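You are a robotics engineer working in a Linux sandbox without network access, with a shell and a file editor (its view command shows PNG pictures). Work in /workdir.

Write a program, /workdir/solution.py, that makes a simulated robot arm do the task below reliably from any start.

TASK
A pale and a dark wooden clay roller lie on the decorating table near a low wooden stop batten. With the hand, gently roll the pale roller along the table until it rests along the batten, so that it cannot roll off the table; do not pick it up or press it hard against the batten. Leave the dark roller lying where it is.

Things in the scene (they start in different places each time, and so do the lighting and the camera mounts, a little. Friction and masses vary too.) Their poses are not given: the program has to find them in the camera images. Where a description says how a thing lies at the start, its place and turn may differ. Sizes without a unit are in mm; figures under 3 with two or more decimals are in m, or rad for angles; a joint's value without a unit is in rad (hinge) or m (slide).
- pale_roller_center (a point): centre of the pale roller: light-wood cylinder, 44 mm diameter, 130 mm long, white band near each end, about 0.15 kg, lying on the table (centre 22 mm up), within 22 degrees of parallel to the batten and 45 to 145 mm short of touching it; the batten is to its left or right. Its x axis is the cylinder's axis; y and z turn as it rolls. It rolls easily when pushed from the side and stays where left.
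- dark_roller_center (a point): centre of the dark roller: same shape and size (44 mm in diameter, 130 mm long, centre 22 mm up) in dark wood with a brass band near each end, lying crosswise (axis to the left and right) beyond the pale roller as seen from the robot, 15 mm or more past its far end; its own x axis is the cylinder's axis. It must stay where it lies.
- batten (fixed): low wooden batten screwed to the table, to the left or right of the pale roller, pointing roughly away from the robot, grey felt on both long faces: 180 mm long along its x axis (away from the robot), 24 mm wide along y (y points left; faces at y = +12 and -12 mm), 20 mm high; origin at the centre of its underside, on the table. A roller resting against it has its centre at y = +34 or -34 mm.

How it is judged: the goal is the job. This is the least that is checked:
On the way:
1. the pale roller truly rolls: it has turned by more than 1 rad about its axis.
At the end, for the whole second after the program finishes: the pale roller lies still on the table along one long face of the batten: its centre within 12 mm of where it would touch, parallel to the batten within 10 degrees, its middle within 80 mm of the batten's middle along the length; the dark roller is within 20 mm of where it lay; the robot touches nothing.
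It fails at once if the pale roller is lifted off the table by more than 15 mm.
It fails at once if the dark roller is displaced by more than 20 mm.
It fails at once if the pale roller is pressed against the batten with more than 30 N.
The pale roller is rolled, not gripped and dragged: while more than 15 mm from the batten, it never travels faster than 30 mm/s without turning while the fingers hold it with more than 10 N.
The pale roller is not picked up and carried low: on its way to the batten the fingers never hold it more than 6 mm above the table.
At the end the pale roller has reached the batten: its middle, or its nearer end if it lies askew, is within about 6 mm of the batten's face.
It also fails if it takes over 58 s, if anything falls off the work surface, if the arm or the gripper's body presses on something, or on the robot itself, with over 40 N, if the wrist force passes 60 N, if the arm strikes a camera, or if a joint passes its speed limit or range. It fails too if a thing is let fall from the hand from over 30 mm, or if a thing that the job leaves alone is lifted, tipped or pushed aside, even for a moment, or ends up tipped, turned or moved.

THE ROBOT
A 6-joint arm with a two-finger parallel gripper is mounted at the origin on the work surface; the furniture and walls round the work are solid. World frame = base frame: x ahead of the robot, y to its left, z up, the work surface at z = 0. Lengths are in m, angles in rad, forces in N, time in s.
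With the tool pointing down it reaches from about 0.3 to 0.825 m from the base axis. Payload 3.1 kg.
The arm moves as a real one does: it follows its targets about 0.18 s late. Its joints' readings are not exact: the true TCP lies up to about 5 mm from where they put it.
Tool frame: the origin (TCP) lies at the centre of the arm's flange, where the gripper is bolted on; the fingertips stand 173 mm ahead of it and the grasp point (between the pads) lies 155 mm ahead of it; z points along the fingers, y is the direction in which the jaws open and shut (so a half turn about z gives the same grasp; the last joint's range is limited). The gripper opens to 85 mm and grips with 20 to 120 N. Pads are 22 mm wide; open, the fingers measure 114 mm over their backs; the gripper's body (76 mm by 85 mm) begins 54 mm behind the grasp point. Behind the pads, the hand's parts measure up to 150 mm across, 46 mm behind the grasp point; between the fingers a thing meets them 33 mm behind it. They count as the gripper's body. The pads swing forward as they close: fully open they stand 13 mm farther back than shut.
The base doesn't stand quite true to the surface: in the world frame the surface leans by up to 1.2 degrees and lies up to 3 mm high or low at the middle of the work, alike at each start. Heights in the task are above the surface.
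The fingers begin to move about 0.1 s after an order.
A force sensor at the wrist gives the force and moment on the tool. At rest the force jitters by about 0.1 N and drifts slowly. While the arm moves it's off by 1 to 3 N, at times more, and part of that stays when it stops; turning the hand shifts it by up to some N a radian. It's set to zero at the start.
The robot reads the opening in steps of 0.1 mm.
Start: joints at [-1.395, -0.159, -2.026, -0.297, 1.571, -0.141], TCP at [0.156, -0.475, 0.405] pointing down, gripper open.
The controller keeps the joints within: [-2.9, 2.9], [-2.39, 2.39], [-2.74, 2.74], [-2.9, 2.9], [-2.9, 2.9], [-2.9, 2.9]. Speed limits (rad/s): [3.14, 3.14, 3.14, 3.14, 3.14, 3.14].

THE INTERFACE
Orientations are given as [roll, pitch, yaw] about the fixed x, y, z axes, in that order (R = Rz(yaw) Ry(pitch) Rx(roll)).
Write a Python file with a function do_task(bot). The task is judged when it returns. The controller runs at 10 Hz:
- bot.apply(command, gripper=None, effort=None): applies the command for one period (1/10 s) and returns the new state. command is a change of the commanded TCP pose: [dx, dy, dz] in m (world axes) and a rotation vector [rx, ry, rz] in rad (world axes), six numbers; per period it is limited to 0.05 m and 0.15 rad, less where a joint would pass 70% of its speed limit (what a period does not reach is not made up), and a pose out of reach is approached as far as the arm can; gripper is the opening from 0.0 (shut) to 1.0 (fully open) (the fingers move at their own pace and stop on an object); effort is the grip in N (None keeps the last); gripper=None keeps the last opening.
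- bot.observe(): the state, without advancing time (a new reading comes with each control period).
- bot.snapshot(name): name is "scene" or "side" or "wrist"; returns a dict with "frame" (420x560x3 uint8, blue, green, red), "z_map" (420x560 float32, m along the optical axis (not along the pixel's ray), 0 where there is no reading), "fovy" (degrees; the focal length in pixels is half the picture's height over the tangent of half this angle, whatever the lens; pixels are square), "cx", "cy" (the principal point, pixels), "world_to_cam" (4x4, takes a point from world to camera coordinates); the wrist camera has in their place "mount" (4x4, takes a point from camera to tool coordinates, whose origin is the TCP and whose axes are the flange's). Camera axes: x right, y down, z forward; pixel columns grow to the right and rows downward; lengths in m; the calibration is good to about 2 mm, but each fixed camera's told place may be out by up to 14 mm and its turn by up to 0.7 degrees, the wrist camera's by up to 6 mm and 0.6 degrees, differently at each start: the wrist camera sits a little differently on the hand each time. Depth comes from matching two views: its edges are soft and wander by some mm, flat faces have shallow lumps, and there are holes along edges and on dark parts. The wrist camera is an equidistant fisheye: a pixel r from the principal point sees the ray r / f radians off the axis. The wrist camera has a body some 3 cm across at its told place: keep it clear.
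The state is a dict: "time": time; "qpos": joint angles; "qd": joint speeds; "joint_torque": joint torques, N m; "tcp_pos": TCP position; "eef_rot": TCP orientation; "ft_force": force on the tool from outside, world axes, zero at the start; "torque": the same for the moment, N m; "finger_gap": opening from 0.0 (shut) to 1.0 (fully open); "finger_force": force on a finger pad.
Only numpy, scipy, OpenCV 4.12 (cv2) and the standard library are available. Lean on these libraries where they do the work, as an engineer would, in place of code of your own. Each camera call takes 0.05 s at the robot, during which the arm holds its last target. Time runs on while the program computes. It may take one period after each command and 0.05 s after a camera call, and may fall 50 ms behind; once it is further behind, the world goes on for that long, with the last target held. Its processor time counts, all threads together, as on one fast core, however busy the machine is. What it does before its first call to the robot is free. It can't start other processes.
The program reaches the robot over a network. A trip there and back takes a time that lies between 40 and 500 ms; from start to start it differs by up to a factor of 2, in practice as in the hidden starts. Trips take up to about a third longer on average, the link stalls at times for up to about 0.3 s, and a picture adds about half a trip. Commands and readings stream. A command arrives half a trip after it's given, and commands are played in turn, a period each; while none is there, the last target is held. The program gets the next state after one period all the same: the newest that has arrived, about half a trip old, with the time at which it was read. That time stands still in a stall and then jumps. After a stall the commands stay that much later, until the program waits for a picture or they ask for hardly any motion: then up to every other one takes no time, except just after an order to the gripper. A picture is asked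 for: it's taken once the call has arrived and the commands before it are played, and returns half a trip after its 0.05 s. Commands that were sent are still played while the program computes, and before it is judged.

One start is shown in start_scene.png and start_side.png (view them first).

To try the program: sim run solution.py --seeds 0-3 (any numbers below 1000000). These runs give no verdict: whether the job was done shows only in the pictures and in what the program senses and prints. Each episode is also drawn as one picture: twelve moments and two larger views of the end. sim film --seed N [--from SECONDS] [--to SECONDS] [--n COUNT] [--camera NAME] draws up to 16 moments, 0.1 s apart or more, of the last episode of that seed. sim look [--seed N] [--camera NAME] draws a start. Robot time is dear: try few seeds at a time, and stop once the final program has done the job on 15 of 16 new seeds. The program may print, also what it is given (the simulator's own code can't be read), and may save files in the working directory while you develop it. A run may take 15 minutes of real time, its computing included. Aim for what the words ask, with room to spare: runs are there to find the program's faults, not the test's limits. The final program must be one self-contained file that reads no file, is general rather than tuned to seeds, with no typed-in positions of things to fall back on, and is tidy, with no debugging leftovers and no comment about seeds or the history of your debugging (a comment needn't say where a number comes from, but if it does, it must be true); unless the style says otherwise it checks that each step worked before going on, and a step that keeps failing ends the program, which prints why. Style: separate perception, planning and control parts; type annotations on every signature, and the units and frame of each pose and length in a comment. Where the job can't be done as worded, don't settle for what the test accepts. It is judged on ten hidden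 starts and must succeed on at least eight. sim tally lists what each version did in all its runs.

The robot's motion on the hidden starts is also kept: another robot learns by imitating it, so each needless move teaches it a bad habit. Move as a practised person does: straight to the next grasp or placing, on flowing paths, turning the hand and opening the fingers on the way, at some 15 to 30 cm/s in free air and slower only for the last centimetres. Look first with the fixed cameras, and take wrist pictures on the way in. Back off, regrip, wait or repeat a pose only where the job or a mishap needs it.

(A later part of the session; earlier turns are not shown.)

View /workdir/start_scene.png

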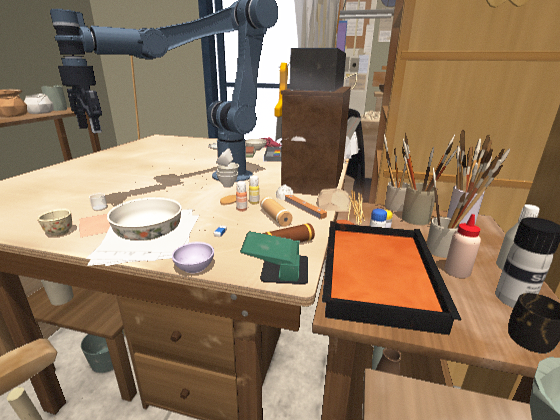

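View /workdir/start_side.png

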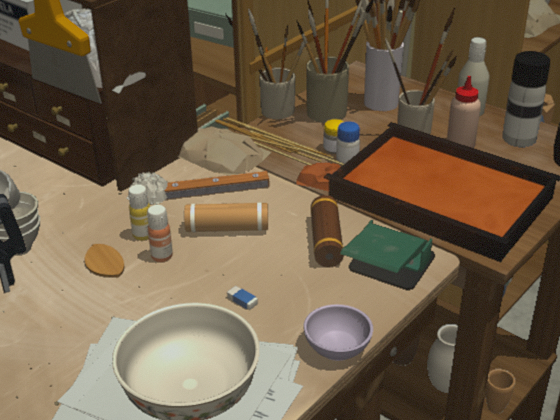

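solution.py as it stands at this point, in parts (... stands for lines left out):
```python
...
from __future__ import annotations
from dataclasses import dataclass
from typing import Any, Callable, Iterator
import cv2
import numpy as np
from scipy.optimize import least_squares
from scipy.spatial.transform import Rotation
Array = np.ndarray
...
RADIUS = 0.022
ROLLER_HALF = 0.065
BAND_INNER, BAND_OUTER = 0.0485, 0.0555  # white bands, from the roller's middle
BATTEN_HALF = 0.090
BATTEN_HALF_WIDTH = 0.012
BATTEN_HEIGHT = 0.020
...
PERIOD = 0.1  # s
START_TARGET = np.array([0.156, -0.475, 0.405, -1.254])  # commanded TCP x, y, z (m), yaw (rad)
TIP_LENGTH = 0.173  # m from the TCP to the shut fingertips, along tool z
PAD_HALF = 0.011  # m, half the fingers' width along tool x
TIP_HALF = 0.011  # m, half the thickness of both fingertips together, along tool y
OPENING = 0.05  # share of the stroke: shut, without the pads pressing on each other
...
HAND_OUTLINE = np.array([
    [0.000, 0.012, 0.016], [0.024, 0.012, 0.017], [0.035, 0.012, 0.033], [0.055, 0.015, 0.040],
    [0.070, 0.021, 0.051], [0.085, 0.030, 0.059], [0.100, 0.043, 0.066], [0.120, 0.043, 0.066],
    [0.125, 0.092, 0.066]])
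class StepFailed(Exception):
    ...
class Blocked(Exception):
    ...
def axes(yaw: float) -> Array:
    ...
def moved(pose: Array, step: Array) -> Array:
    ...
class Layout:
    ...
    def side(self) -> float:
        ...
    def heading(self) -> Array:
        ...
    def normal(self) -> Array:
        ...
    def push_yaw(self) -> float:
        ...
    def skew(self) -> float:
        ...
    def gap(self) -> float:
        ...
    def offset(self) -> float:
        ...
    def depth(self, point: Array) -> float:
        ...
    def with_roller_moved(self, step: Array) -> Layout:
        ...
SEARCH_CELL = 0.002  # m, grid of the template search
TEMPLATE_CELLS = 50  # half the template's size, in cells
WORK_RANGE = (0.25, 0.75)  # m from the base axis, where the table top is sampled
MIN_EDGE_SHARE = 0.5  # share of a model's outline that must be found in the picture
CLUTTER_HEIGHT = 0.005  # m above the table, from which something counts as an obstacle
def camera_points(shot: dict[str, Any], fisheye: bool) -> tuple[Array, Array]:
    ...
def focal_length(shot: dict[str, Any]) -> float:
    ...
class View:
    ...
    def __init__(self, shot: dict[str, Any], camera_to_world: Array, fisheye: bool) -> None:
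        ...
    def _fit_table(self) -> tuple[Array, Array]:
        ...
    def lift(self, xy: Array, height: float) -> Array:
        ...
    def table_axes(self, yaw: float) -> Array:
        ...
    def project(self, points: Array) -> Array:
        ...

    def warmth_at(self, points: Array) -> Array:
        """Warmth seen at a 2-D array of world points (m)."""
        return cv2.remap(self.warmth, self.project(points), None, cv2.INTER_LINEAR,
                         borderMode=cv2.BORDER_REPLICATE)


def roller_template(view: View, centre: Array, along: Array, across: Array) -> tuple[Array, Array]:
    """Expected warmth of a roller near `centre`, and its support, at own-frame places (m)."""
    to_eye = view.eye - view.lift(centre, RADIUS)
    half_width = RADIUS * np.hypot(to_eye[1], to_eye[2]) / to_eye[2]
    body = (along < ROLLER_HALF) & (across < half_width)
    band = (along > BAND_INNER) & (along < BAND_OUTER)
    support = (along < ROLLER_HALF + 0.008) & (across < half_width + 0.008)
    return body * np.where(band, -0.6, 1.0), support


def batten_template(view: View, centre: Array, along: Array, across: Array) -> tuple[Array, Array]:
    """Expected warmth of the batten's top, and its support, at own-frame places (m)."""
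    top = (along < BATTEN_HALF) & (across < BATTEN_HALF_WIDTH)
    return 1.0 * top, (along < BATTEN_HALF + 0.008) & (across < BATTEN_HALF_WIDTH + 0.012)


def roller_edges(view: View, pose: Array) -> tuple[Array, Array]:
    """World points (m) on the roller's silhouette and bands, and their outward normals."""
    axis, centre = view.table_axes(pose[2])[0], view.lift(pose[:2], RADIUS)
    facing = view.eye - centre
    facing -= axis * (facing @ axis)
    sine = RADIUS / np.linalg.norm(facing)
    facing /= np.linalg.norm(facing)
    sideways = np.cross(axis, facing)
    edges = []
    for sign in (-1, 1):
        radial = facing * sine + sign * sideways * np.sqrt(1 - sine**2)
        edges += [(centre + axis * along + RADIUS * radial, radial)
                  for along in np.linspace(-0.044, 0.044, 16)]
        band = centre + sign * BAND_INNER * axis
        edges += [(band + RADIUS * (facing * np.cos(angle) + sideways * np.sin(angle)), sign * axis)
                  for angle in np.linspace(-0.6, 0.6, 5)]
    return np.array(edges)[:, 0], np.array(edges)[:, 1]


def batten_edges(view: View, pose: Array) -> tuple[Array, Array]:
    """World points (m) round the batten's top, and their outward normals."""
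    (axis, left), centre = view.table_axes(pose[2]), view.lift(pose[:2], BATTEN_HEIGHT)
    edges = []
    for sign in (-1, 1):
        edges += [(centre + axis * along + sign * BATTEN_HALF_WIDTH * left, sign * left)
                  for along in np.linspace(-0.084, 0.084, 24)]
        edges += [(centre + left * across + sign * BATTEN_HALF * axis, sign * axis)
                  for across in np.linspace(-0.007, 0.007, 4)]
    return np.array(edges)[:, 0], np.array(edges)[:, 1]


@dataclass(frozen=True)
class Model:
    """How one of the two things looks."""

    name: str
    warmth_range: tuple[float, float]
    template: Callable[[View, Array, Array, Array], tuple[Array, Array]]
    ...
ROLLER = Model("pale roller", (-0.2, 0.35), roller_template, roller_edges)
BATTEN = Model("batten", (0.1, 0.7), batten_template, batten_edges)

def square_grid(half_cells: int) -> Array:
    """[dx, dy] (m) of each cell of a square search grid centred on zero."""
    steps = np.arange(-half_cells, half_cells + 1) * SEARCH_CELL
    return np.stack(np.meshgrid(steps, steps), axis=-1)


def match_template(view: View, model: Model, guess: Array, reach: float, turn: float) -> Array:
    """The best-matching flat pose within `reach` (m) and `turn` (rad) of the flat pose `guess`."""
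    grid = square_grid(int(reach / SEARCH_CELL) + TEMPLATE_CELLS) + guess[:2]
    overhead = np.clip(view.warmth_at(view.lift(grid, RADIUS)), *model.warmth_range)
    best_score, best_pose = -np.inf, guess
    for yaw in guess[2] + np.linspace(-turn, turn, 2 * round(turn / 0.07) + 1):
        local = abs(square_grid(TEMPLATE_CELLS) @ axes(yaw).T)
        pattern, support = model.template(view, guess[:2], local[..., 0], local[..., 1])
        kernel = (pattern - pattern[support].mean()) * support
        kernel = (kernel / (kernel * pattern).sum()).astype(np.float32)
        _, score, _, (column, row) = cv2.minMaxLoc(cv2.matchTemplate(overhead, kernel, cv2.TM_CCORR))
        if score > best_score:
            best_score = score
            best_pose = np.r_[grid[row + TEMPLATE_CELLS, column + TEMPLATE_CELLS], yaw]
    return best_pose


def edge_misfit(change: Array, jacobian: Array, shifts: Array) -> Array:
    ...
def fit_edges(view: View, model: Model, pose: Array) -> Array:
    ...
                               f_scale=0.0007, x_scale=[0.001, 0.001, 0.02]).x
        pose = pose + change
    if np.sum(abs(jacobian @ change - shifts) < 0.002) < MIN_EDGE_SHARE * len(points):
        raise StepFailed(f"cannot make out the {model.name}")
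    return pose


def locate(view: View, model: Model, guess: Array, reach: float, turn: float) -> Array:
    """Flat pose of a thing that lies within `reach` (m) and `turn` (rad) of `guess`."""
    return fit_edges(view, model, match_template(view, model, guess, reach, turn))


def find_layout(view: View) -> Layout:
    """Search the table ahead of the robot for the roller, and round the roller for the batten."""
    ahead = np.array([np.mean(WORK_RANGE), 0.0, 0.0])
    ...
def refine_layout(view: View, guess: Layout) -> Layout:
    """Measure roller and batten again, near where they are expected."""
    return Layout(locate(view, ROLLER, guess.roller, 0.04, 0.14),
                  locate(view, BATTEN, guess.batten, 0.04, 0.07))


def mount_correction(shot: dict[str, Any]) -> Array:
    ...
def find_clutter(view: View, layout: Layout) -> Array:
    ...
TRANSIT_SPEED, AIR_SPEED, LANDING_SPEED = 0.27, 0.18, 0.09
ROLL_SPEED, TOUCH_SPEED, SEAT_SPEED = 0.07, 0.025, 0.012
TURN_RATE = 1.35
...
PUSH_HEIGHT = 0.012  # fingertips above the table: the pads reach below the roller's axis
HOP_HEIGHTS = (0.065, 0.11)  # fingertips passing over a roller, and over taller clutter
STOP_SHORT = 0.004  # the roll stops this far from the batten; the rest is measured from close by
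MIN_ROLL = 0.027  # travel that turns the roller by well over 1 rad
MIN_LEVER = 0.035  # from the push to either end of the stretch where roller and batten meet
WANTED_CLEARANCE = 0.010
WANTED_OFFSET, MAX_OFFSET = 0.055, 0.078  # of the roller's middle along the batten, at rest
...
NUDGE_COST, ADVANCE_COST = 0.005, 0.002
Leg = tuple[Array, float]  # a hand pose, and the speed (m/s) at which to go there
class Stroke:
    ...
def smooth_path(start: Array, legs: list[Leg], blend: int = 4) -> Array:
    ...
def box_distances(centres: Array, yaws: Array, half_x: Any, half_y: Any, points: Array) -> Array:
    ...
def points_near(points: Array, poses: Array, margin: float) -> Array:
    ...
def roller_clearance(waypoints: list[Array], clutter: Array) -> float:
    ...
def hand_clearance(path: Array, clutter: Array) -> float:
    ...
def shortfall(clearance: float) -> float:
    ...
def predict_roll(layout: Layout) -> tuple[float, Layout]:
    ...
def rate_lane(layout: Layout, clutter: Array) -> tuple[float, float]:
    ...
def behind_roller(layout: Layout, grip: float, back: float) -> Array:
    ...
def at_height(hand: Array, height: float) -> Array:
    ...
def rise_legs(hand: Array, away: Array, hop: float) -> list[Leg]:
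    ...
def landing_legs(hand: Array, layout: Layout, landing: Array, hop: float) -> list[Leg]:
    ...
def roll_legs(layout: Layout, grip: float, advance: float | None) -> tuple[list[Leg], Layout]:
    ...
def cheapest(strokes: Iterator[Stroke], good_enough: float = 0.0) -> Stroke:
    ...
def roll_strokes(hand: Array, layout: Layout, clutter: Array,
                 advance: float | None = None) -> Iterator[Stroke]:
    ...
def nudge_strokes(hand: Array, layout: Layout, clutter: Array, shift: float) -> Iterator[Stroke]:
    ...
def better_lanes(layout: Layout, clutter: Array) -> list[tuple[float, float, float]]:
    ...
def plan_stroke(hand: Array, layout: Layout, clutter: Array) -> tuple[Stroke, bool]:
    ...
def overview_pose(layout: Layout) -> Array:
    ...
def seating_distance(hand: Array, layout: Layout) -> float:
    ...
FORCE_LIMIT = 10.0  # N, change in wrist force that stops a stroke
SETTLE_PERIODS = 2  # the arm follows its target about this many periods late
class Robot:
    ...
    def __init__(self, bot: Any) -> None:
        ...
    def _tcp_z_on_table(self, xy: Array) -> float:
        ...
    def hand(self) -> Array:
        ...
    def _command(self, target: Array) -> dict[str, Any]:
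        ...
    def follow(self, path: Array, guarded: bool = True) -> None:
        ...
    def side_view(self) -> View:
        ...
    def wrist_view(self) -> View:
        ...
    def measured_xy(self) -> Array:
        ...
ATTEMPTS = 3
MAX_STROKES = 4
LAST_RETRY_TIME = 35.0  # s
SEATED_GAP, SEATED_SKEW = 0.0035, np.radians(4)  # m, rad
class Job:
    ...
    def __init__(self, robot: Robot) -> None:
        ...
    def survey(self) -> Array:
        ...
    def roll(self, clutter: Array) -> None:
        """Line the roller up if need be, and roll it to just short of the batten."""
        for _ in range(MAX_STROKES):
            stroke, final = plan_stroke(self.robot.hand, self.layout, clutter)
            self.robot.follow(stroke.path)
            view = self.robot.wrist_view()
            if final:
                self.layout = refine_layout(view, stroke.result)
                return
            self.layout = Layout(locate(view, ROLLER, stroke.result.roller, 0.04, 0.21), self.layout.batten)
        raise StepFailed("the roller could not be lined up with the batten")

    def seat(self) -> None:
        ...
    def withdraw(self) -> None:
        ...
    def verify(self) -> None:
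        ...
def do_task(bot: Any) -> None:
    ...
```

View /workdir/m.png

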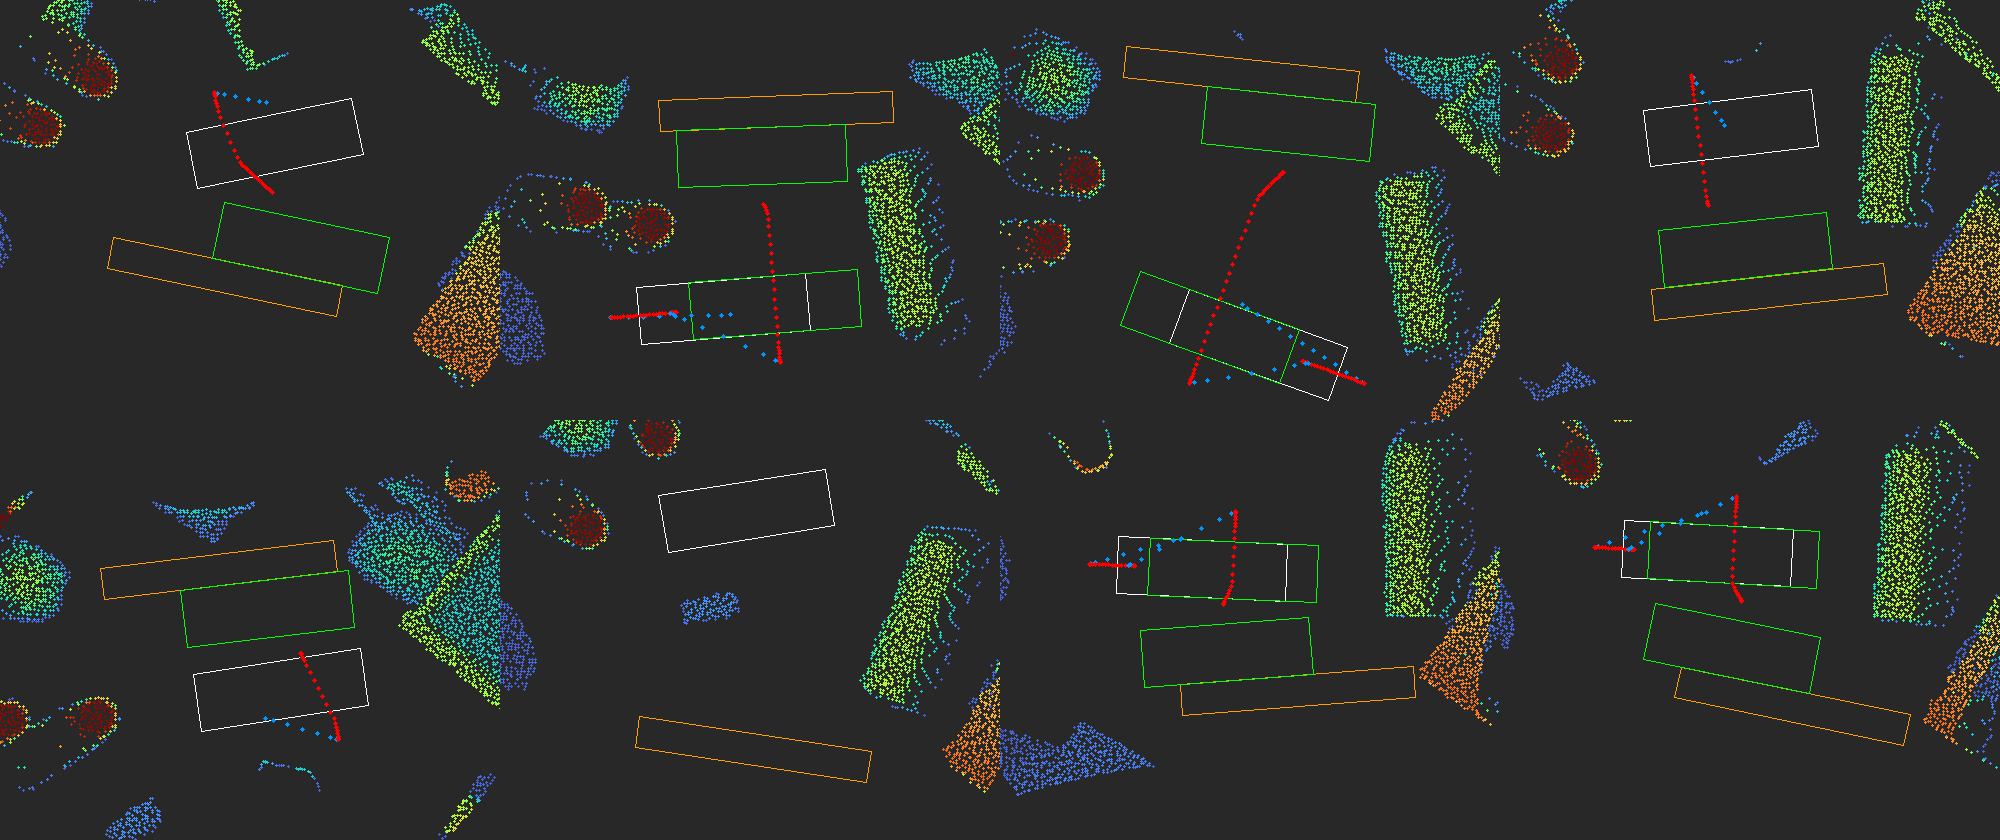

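```bash
cd /workdir; cat > wrap.txt <<'E'

import pickle as _pk
_orig=do_task
_rec={}
def _spy(name):
    f=globals()[name]
    def g(*a,**k):
        r=f(*a,**k);_rec['calls'].append((name,[x for x in a if not isinstance(x,View)],r,len(_rec['log'])));return r
    globals()[name]=g
for _n in ('plan_stroke','seating_distance','refine_layout','find_layout'):_spy(_n)
class _Bot:
    def __init__(s,b):s.b=b
    def observe(s):return s.b.observe()
    def apply(s,c,g=None,e=None):
        r=s.b.apply(c,g,e);_rec['log'].append((np.array(c),r));return r
    def snapshot(s,n):
        r=s.b.snapshot(n);_rec['shots'].append((n,r,s.b.observe(),len(_rec['log'])));return r
def _plain(x):
    if isinstance(x,Layout):return ('L',x.roller,x.batten)
    if isinstance(x,Stroke):return ('S',x.path,_plain(x.result),x.clearance,x.cost)
    if isinstance(x,(list,tuple)):return [_plain(y) for y in x]
    return x
def do_task(bot):
    import os
    _rec.update(log=[],shots=[],calls=[])
    try:_orig(_Bot(bot))
    finally:
        for n,a,r,k in _rec['calls']:
            if n=='plan_stroke':print(k,'plan final',r[1],'n',len(r[0].path),'clear %.1f cost %.1f lane %.1f'%(r[0].clearance*1e3,r[0].cost*1e3,rate_lane(a[1],a[2])[0]*1e3),'pred off %.0f travel %.0f'%(r[0].result.offset*1e3,predict_roll(a[1])[0]*1e3))
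            elif n=='seating_distance':
                h,L=a;g=(h[:2]-L.roller[:2])@axes(L.batten[2])[0]
                print(k,'seat %.1f fingers %.1f roller %.1f grip %.0f'%(r*1e3,(L.depth(h[:2])-.055)*1e3,(L.depth(L.roller[:2]+g*axes(L.roller[2])[0])-.022)*1e3,g*1e3))
            else:print(k,n,'gap %.1f skew %.1f off %.1f'%(r.gap*1e3,np.degrees(r.skew),r.offset*1e3))
        _rec['calls']=_plain(_rec['calls'])
        s=_rec['shots'][0][1]['frame'];name='data/r_%d.pkl'%(int(s.sum())%100000);print(name)
        _pk.dump(_rec,open(name,'wb'))
E
cat solution.py wrap.txt > dev.py; sim run dev.py --seeds 4,5
```

```text
seed 4: ran (16.81 s, 0.08 s of it while the program computed)
  peaks (forces smoothed over 0.04 s; joint_speed as a share of its limit): {'wrist_N': 2.42, 'joint_speed': 0.3}
  printed:
    A step failed: cannot make out the pale roller.
    A step failed: cannot make out the pale roller.
    A step failed: cannot make out the pale roller.
    Stopped: the steps kept failing.
    0 find_layout gap 161.6 skew 12.1 off -17.2
    28 refine_layout gap 158.5 skew 13.1 off -15.5
    28 plan final True n 54 clear 10.0 cost 0.0 lane 10.0 pred off 25 travel 148
    84 refine_layout gap 6.2 skew 4.8 off 36.8
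    84 seat 5.9 fingers 5.9 roller 5.4 grip -10
    data/r_99662.pkl
seed 5: ran (13.07 s, 0.13 s of it while the program computed)
  peaks (forces smoothed over 0.04 s; joint_speed as a share of its limit): {'wrist_N': 3.49, 'joint_speed': 0.27}
  printed:
    A step failed: cannot make out the pale roller.
    Stopped: other things leave no way to roll the pale roller up to the batten.
    0 find_layout gap 35.1 skew 9.4 off -2.2
    29 refine_layout gap 40.9 skew 9.8 off -2.0
    29 plan final True n 28 clear 10.0 cost 0.0 lane 10.0 pred off -12 travel 31
    59 refine_layout gap 6.1 skew 4.3 off -25.8
    59 seat 5.1 fingers 5.1 roller 5.0 grip 14
    89 refine_layout gap -23.3 skew 0.2 off -9.7
    data/r_25553.pkl
seed 4 drawn, picture: /workdir/pics/film_23_4.png
seed 5 drawn, picture: /workdir/pics/film_23_5.png
2 run
```

```bash
cd /workdir; cat > show.py <<'E'
import pickle,sys,cv2,numpy as np
rows=[]
for f in sys.argv[1:]:
    R=pickle.load(open(f'data/r_{f}.pkl','rb'));ims=[s[1]['frame'] for s in R['shots'] if s[0]=='wrist'][:4]
    while len(ims)<4:ims.append(ims[0]*0)
    rows.append(np.hstack(ims))
cv2.imwrite('m.png',np.vstack(rows))
E
python3 show.py 99662 25553
```

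View /workdir/m.png

View /workdir/pics/film_23_5.png

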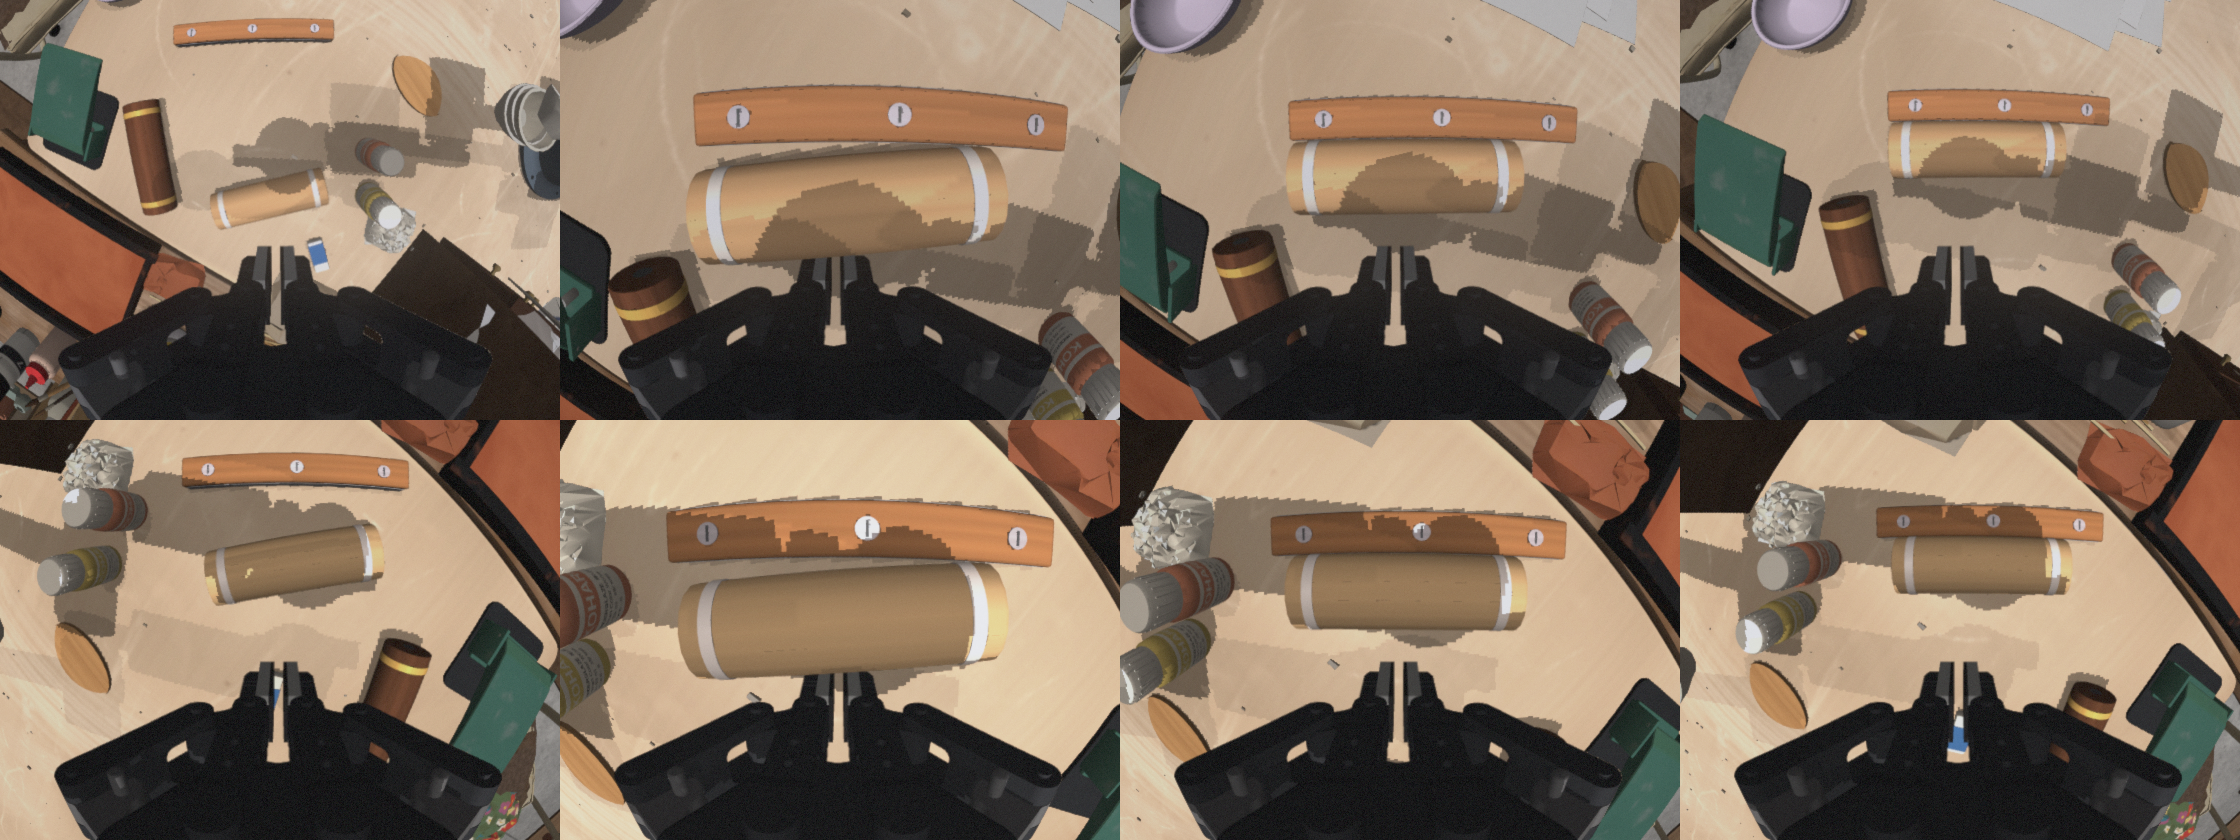

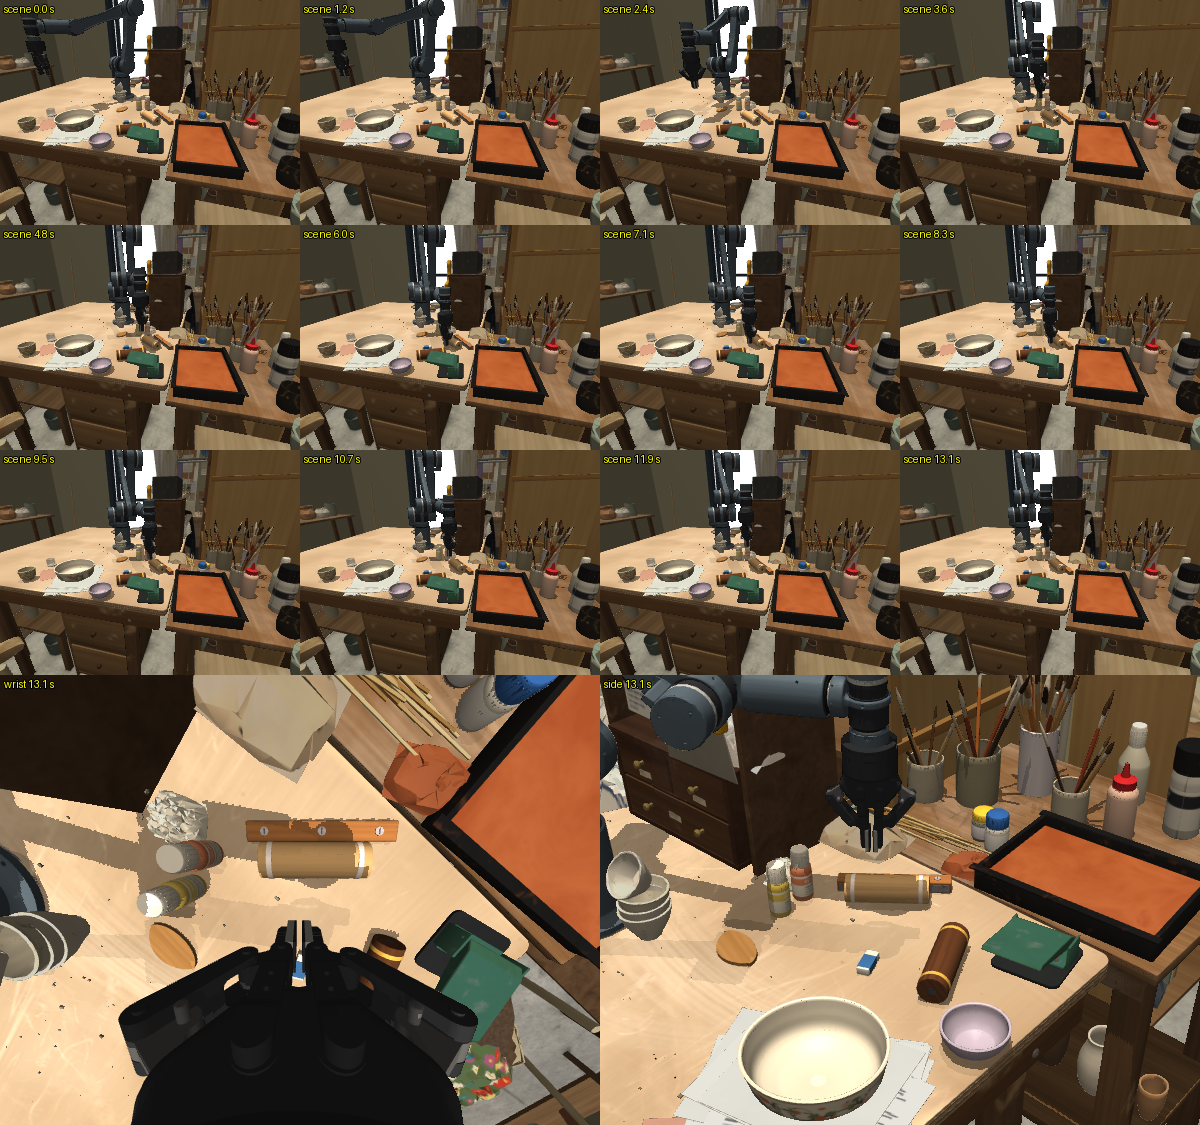

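```bash
cd /workdir; python3 - <<'E'
s=open('solution.py').read()
a=s.index('def roller_template');b=s.index('def roller_edges')
s=s[:a]+'''def roller_template(along: Array, across: Array, eye: Array) -> tuple[Array, Array]:
    """Expected warmth, and its support, where rays from `eye` cross the level of the roller's axis.

    All three are in m, in the thing's own level frame, with the origin at that level.
    """
    square = (eye[1] - across) ** 2 + eye[2] ** 2
    nearest = across * (across - eye[1]) / square  # share of the way to the eye
    miss = abs(across) * eye[2] / np.sqrt(square)  # of the ray from the axis
    entry = nearest + np.sqrt(np.clip(RADIUS**2 - miss**2, 0, None) / square)
    hit = abs(along + entry * (eye[0] - along))
    band = (hit > BAND_INNER) & (hit < BAND_OUTER)
    body = (hit < ROLLER_HALF) & (miss < RADIUS)
    return body * np.where(band, -0.6, 1.0), (hit < ROLLER_HALF + 0.008) & (miss < RADIUS + 0.006)


def batten_template(along: Array, across: Array, eye: Array) -> tuple[Array, Array]:
    """The same for the batten, whose flat top looks alike from any `eye`."""
    top = (abs(along) < BATTEN_HALF) & (abs(across) < BATTEN_HALF_WIDTH)
    return 1.0 * top, (abs(along) < BATTEN_HALF + 0.008) & (abs(across) < BATTEN_HALF_WIDTH + 0.012)


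'''+s[b:]
s=s.replace("template: Callable[[View, Array, Array, Array], tuple[Array, Array]]","template: Callable[[Array, Array, Array], tuple[Array, Array]]")
a=s.index('def match_template');b=s.index('        kernel = (pattern')
s=s[:a]+'''def match_template(view: View, model: Model, guess: Array, reach: float, turn: float,
                   ignored_batten: Array | None) -> Array:
    """The best-matching flat pose within `reach` (m) and `turn` (rad) of the flat pose `guess`."""
    grid = square_grid(int(reach / SEARCH_CELL) + TEMPLATE_CELLS) + guess[:2]
    overhead = np.clip(view.warmth_at(view.lift(grid, RADIUS)), *model.warmth_range)
    if ignored_batten is not None:
        local = abs((grid - ignored_batten[:2]) @ axes(ignored_batten[2]).T)
        overhead[np.all(local < [BATTEN_HALF, BATTEN_HALF_WIDTH], axis=-1)] = 0.0
    to_eye = view.eye - view.lift(guess[:2], RADIUS)
    best_score, best_pose = -np.inf, guess
    for yaw in guess[2] + np.linspace(-turn, turn, 2 * round(turn / 0.07) + 1):
        local = square_grid(TEMPLATE_CELLS) @ axes(yaw).T
        eye = np.r_[axes(yaw) @ to_eye[:2], to_eye[2]]
        pattern, support = model.template(local[..., 0], local[..., 1], eye)
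'''+s[b:]
s=s.replace('''def locate(view: View, model: Model, guess: Array, reach: float, turn: float) -> Array:
    """Flat pose of a thing that lies within `reach` (m) and `turn` (rad) of `guess`."""
    return fit_edges(view, model, match_template(view, model, guess, reach, turn))''','''def locate(view: View, model: Model, guess: Array, reach: float, turn: float,
           ignored_batten: Array | None = None) -> Array:
    """Flat pose of a thing within `reach` (m) and `turn` (rad) of the flat pose `guess`.

    Giving the batten's flat pose keeps it from being taken for part of a roller next to it.
    """
    return fit_edges(view, model, match_template(view, model, guess, reach, turn, ignored_batten))''')
s=s.replace('''    return Layout(locate(view, ROLLER, guess.roller, 0.04, 0.14),
                  locate(view, BATTEN, guess.batten, 0.04, 0.07))''','''    batten = locate(view, BATTEN, guess.batten, 0.04, 0.07)
    return Layout(locate(view, ROLLER, guess.roller, 0.04, 0.21, batten), batten)''')
s=s.replace('''            self.layout = Layout(locate(view, ROLLER, stroke.result.roller, 0.04, 0.21), self.layout.batten)''','''            batten = self.layout.batten  # it may be out of view from here, and it cannot move
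            self.layout = Layout(locate(view, ROLLER, stroke.result.roller, 0.04, 0.21, batten), batten)''')
open('solution.py','w').write(s)
E
cat > t8.py <<'E'
from solution import *
import pickle,sys
np.set_printoptions(precision=4,suppress=True,linewidth=200)
def views(R):
    m=None
    for n,s,st,k in R['shots']:
        if n!='wrist':continue
        if m is None:m=mount_correction(s)
        T=np.eye(4);T[:3,:3]=Rotation.from_euler('xyz',st['eef_rot']).as_matrix();T[:3,3]=st['tcp_pos']+T[:3,:3]@m
        yield View(s,T@s['mount'],True),s,st,k
if __name__=='__main__':
  rows=[]
  for f in sys.argv[1:]:
    R=pickle.load(open(f'data/r_{f}.pkl','rb'));ims=[]
    for v,s,st,k in views(R):
        g=[c for c in R['calls'] if c[0]=='refine_layout' and c[3]<=k][-1][1][0];L=refine_layout(v,Layout(g[1],g[2]))
        print(k,L.roller,L.batten,'gap %.1f skew %.1f off %.1f'%(L.gap*1e3,np.degrees(L.skew),L.offset*1e3),v.plane@[.45,-.05,1])
        im=s['frame'].copy()
        for e,p in ((roller_edges,L.roller),(batten_edges,L.batten)):
            for q in v.project(e(v,p)[0]):cv2.circle(im,tuple(np.round(q).astype(int).tolist()),1,(0,255,0),-1)
        ims.append(im)
    print(np.array([r['ft_force'] for c,r in R['log']])[-60:].round(1).T)
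    rows.append(np.hstack((ims+[im*0]*3)[:4]))
  cv2.imwrite('m.png',np.vstack(rows))
E
python3 t7.py | head -1; python3 t8.py 99662 25553
```

View /workdir/m.png

```text
0 81 23 15 0.25s | 1 31 5 -6 0.22s | 2 132 9 -9 0.21s | 3 112 2 -49 0.23s | 4 162 12 -17 0.18s | 5 35 9 -2 0.18s | 6 43 -2 -71 0.21s | 7 167 -14 36 0.21s | 8 98 1 -16 0.20s | 9 61 2 37 0.20s | 10 151 17 -34 0.20s | 11 83 15 24 0.23s | 12 134 -10 -20 0.25s | 13 57 9 32 0.23s | 14 48 -4 -5 0.24s | 15 128 5 -24 0.24s | 16 66 15 27 0.24s | 17 102 6 -63 0.24s | 18 179 22 62 0.24s | 19 82 16 60 0.25s | 20 109 -4 -19 0.25s | 21 114 14 15 0.23s | 22 68 2 -21 0.26s | 23 99 18 30 0.25s | 24 65 5 65 0.27s | 25 122 6 26 0.25s | 26 64 -7 -69 0.25s | 27 135 15 33 0.26s | 28 74 9 -90 0.25s | 29 98 11 49 0.26s | 30 58 -6 -3 0.26s | 31 65 19 18 0.25s | 32 81 18 39 0.27s | 33 177 -10 43 0.26s | 34 63 2 -50 0.20s | 35 34 4 -6 0.19s | 36 75 -1 -16 0.18s | 37 39 5 -2 0.20s | 38 52 -11 7 0.23s | 39 48 12 -6 0.23s | 40 49 24 25 0.20s | 41 58 -4 26 0.24s | 
28 [ 0.4509 -0.0103  0.0518] [ 0.4323 -0.2026 -0.1768] gap 158.5 skew 13.1 off -15.5 -0.0011224801426058884
84 [ 0.458  -0.1696 -0.0911] [ 0.43   -0.2041 -0.175 ] gap 4.9 skew 4.8 off 21.6 -0.0035357081687591744
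102 [ 0.4571 -0.1731 -0.167 ] [ 0.4308 -0.2031 -0.173 ] gap 0.1 skew 0.3 off 20.7 -0.0022979320241607046
114 [ 0.457  -0.1739 -0.1697] [ 0.4307 -0.2036 -0.1745] gap -0.2 skew 0.3 off 20.6 -0.0022293209208327953
123 [ 0.4571 -0.1742 -0.1666] [ 0.4309 -0.204  -0.1741] gap -0.2 skew 0.4 off 20.6 -0.00262305598514306
[[-0.1 -0.4 -0.1  0.4  0.4  0.  -0.3 -0.1 -0.1  0.  -0.2 -0.6 -0.2 -0.  -0.2  0.  -0.7 -0.4 -0.4 -0.3 -0.1  0.6  0.7  0.8  0.9  0.7  0.7  0.4  0.8  0.6  0.7  0.7  0.8  1.  -0.5 -0.1  0.1 -0.7 -0.1
  -0.  -0.1  0.  -0.2 -0.1 -0.2 -0.3 -0.5 -0.1 -0.4 -1.4 -0.2 -0.2 -0.1 -0.1 -0.2  0.  -0.  -0.1 -0.1 -0. ]
 [ 0.7  0.3  0.7  0.4  0.2  1.1  0.5  0.2  0.3  0.6  0.6  0.6 -0.1  0.2  0.4  0.7  1.1  1.1  1.1  2.   2.1  2.1  1.7  1.8  1.9  1.8  1.6  1.7  1.4  1.4  1.7  2.   2.2  1.7  0.4  0.2  0.1  0.4  0.4
   0.2  0.3  0.2  0.3  0.3  0.3 -0.1  0.2  0.2  0.6  0.7  0.7  0.2  0.2  0.1  0.3  0.2  0.2  0.3  0.3  0.2]
 [-0.4 -0.   0.3 -0.1 -0.5 -0.1  0.1 -0.6 -0.2  0.1 -0.3 -0.2 -0.5 -0.4 -0.3 -0.2  0.1  0.5  0.4  0.4  1.   1.3  0.7  0.7  0.7  0.4  0.3  0.7  0.7  0.2  0.6  0.7  0.8  0.9 -1.7 -1.  -1.1 -0.9 -0.2
  -0.3 -0.3 -0.4 -0.4 -0.4 -0.6 -0.4 -0.8 -1.1 -0.   0.4 -0.2 -0.4 -0.3 -0.5 -0.4 -0.4 -0.4 -0.4 -0.4 -0.4]]
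29 [ 0.4699 -0.0419  0.0747] [ 0.4791  0.0325 -0.097 ] gap 40.9 skew 9.8 off -2.0 -0.002263782054134091
59 [ 0.4649 -0.0042 -0.0221] [ 0.4787  0.0335 -0.0991] gap 4.8 skew 4.4 off -10.0 -0.0025018472785388176
77 [ 0.4674 -0.0002 -0.1051] [ 0.4794  0.0328 -0.0996] gap 0.0 skew -0.3 off -8.7 -0.0017728094173699686
89 [ 0.4667  0.0005 -0.1009] [ 0.4785  0.0329 -0.0986] gap -0.5 skew -0.1 off -8.6 -0.0019738307736346574
[[-0.1 -0.1 -0.1 -0.  -0.1 -0.3  0.3  0.1 -0.3 -0.4  0.6  0.8 -0.   0.2 -0.1  0.1 -0.5  0.2 -0.1  0.1  0.4 -0.  -0.1  0.2  0.1  0.   0.3  0.1  0.3  0.1 -0.  -0.1 -0.1 -0.  -0.3 -1.1 -1.3 -1.3 -1.3
  -1.3 -1.4 -1.4 -1.4  0.3  0.1 -0.5 -0.5 -0.4  0.  -0.   0.1 -0.   0.1 -0.3  0.2  0.2  0.4  0.3 -0.3  0.2]
 [-0.6 -0.4 -0.6 -0.3 -0.4 -0.2 -0.1 -0.2 -0.2  0.1  0.4 -0.  -0.2  0.  -0.4 -0.5 -0.5 -0.2 -0.8 -1.7 -0.7  0.  -0.5 -0.8 -0.4 -0.7 -0.5 -2.3 -2.  -2.4 -2.8 -2.7 -2.7 -2.7 -3.  -2.7 -2.6 -2.4 -2.2
  -2.4 -2.5 -3.  -2.8 -1.7 -1.4 -0.4 -0.8 -0.6 -0.4 -0.3 -0.3 -0.4 -0.3  0.  -0.3  0.3  0.1  0.1 -0.3 -0.1]
 [-0.3 -0.3 -0.3  0.1 -0.   0.  -0.3  0.2 -0.6 -0.7 -1.  -0.2 -0.4 -0.9 -1.  -0.6 -0.5 -0.1  0.4  0.6 -0.7 -0.5 -0.4 -0.4 -0.6 -0.4 -0.2  0.5  0.6  0.9  1.   1.2  1.3  1.3  1.4  1.3  0.9  1.   0.6
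   0.8  0.7  0.7  0.8 -0.4 -1.5 -0.3 -0.6 -0.  -0.4 -0.3 -0.4 -0.5 -0.5 -0.6 -0.5 -1.1 -0.3 -0.8  0.2  0.4]]
```

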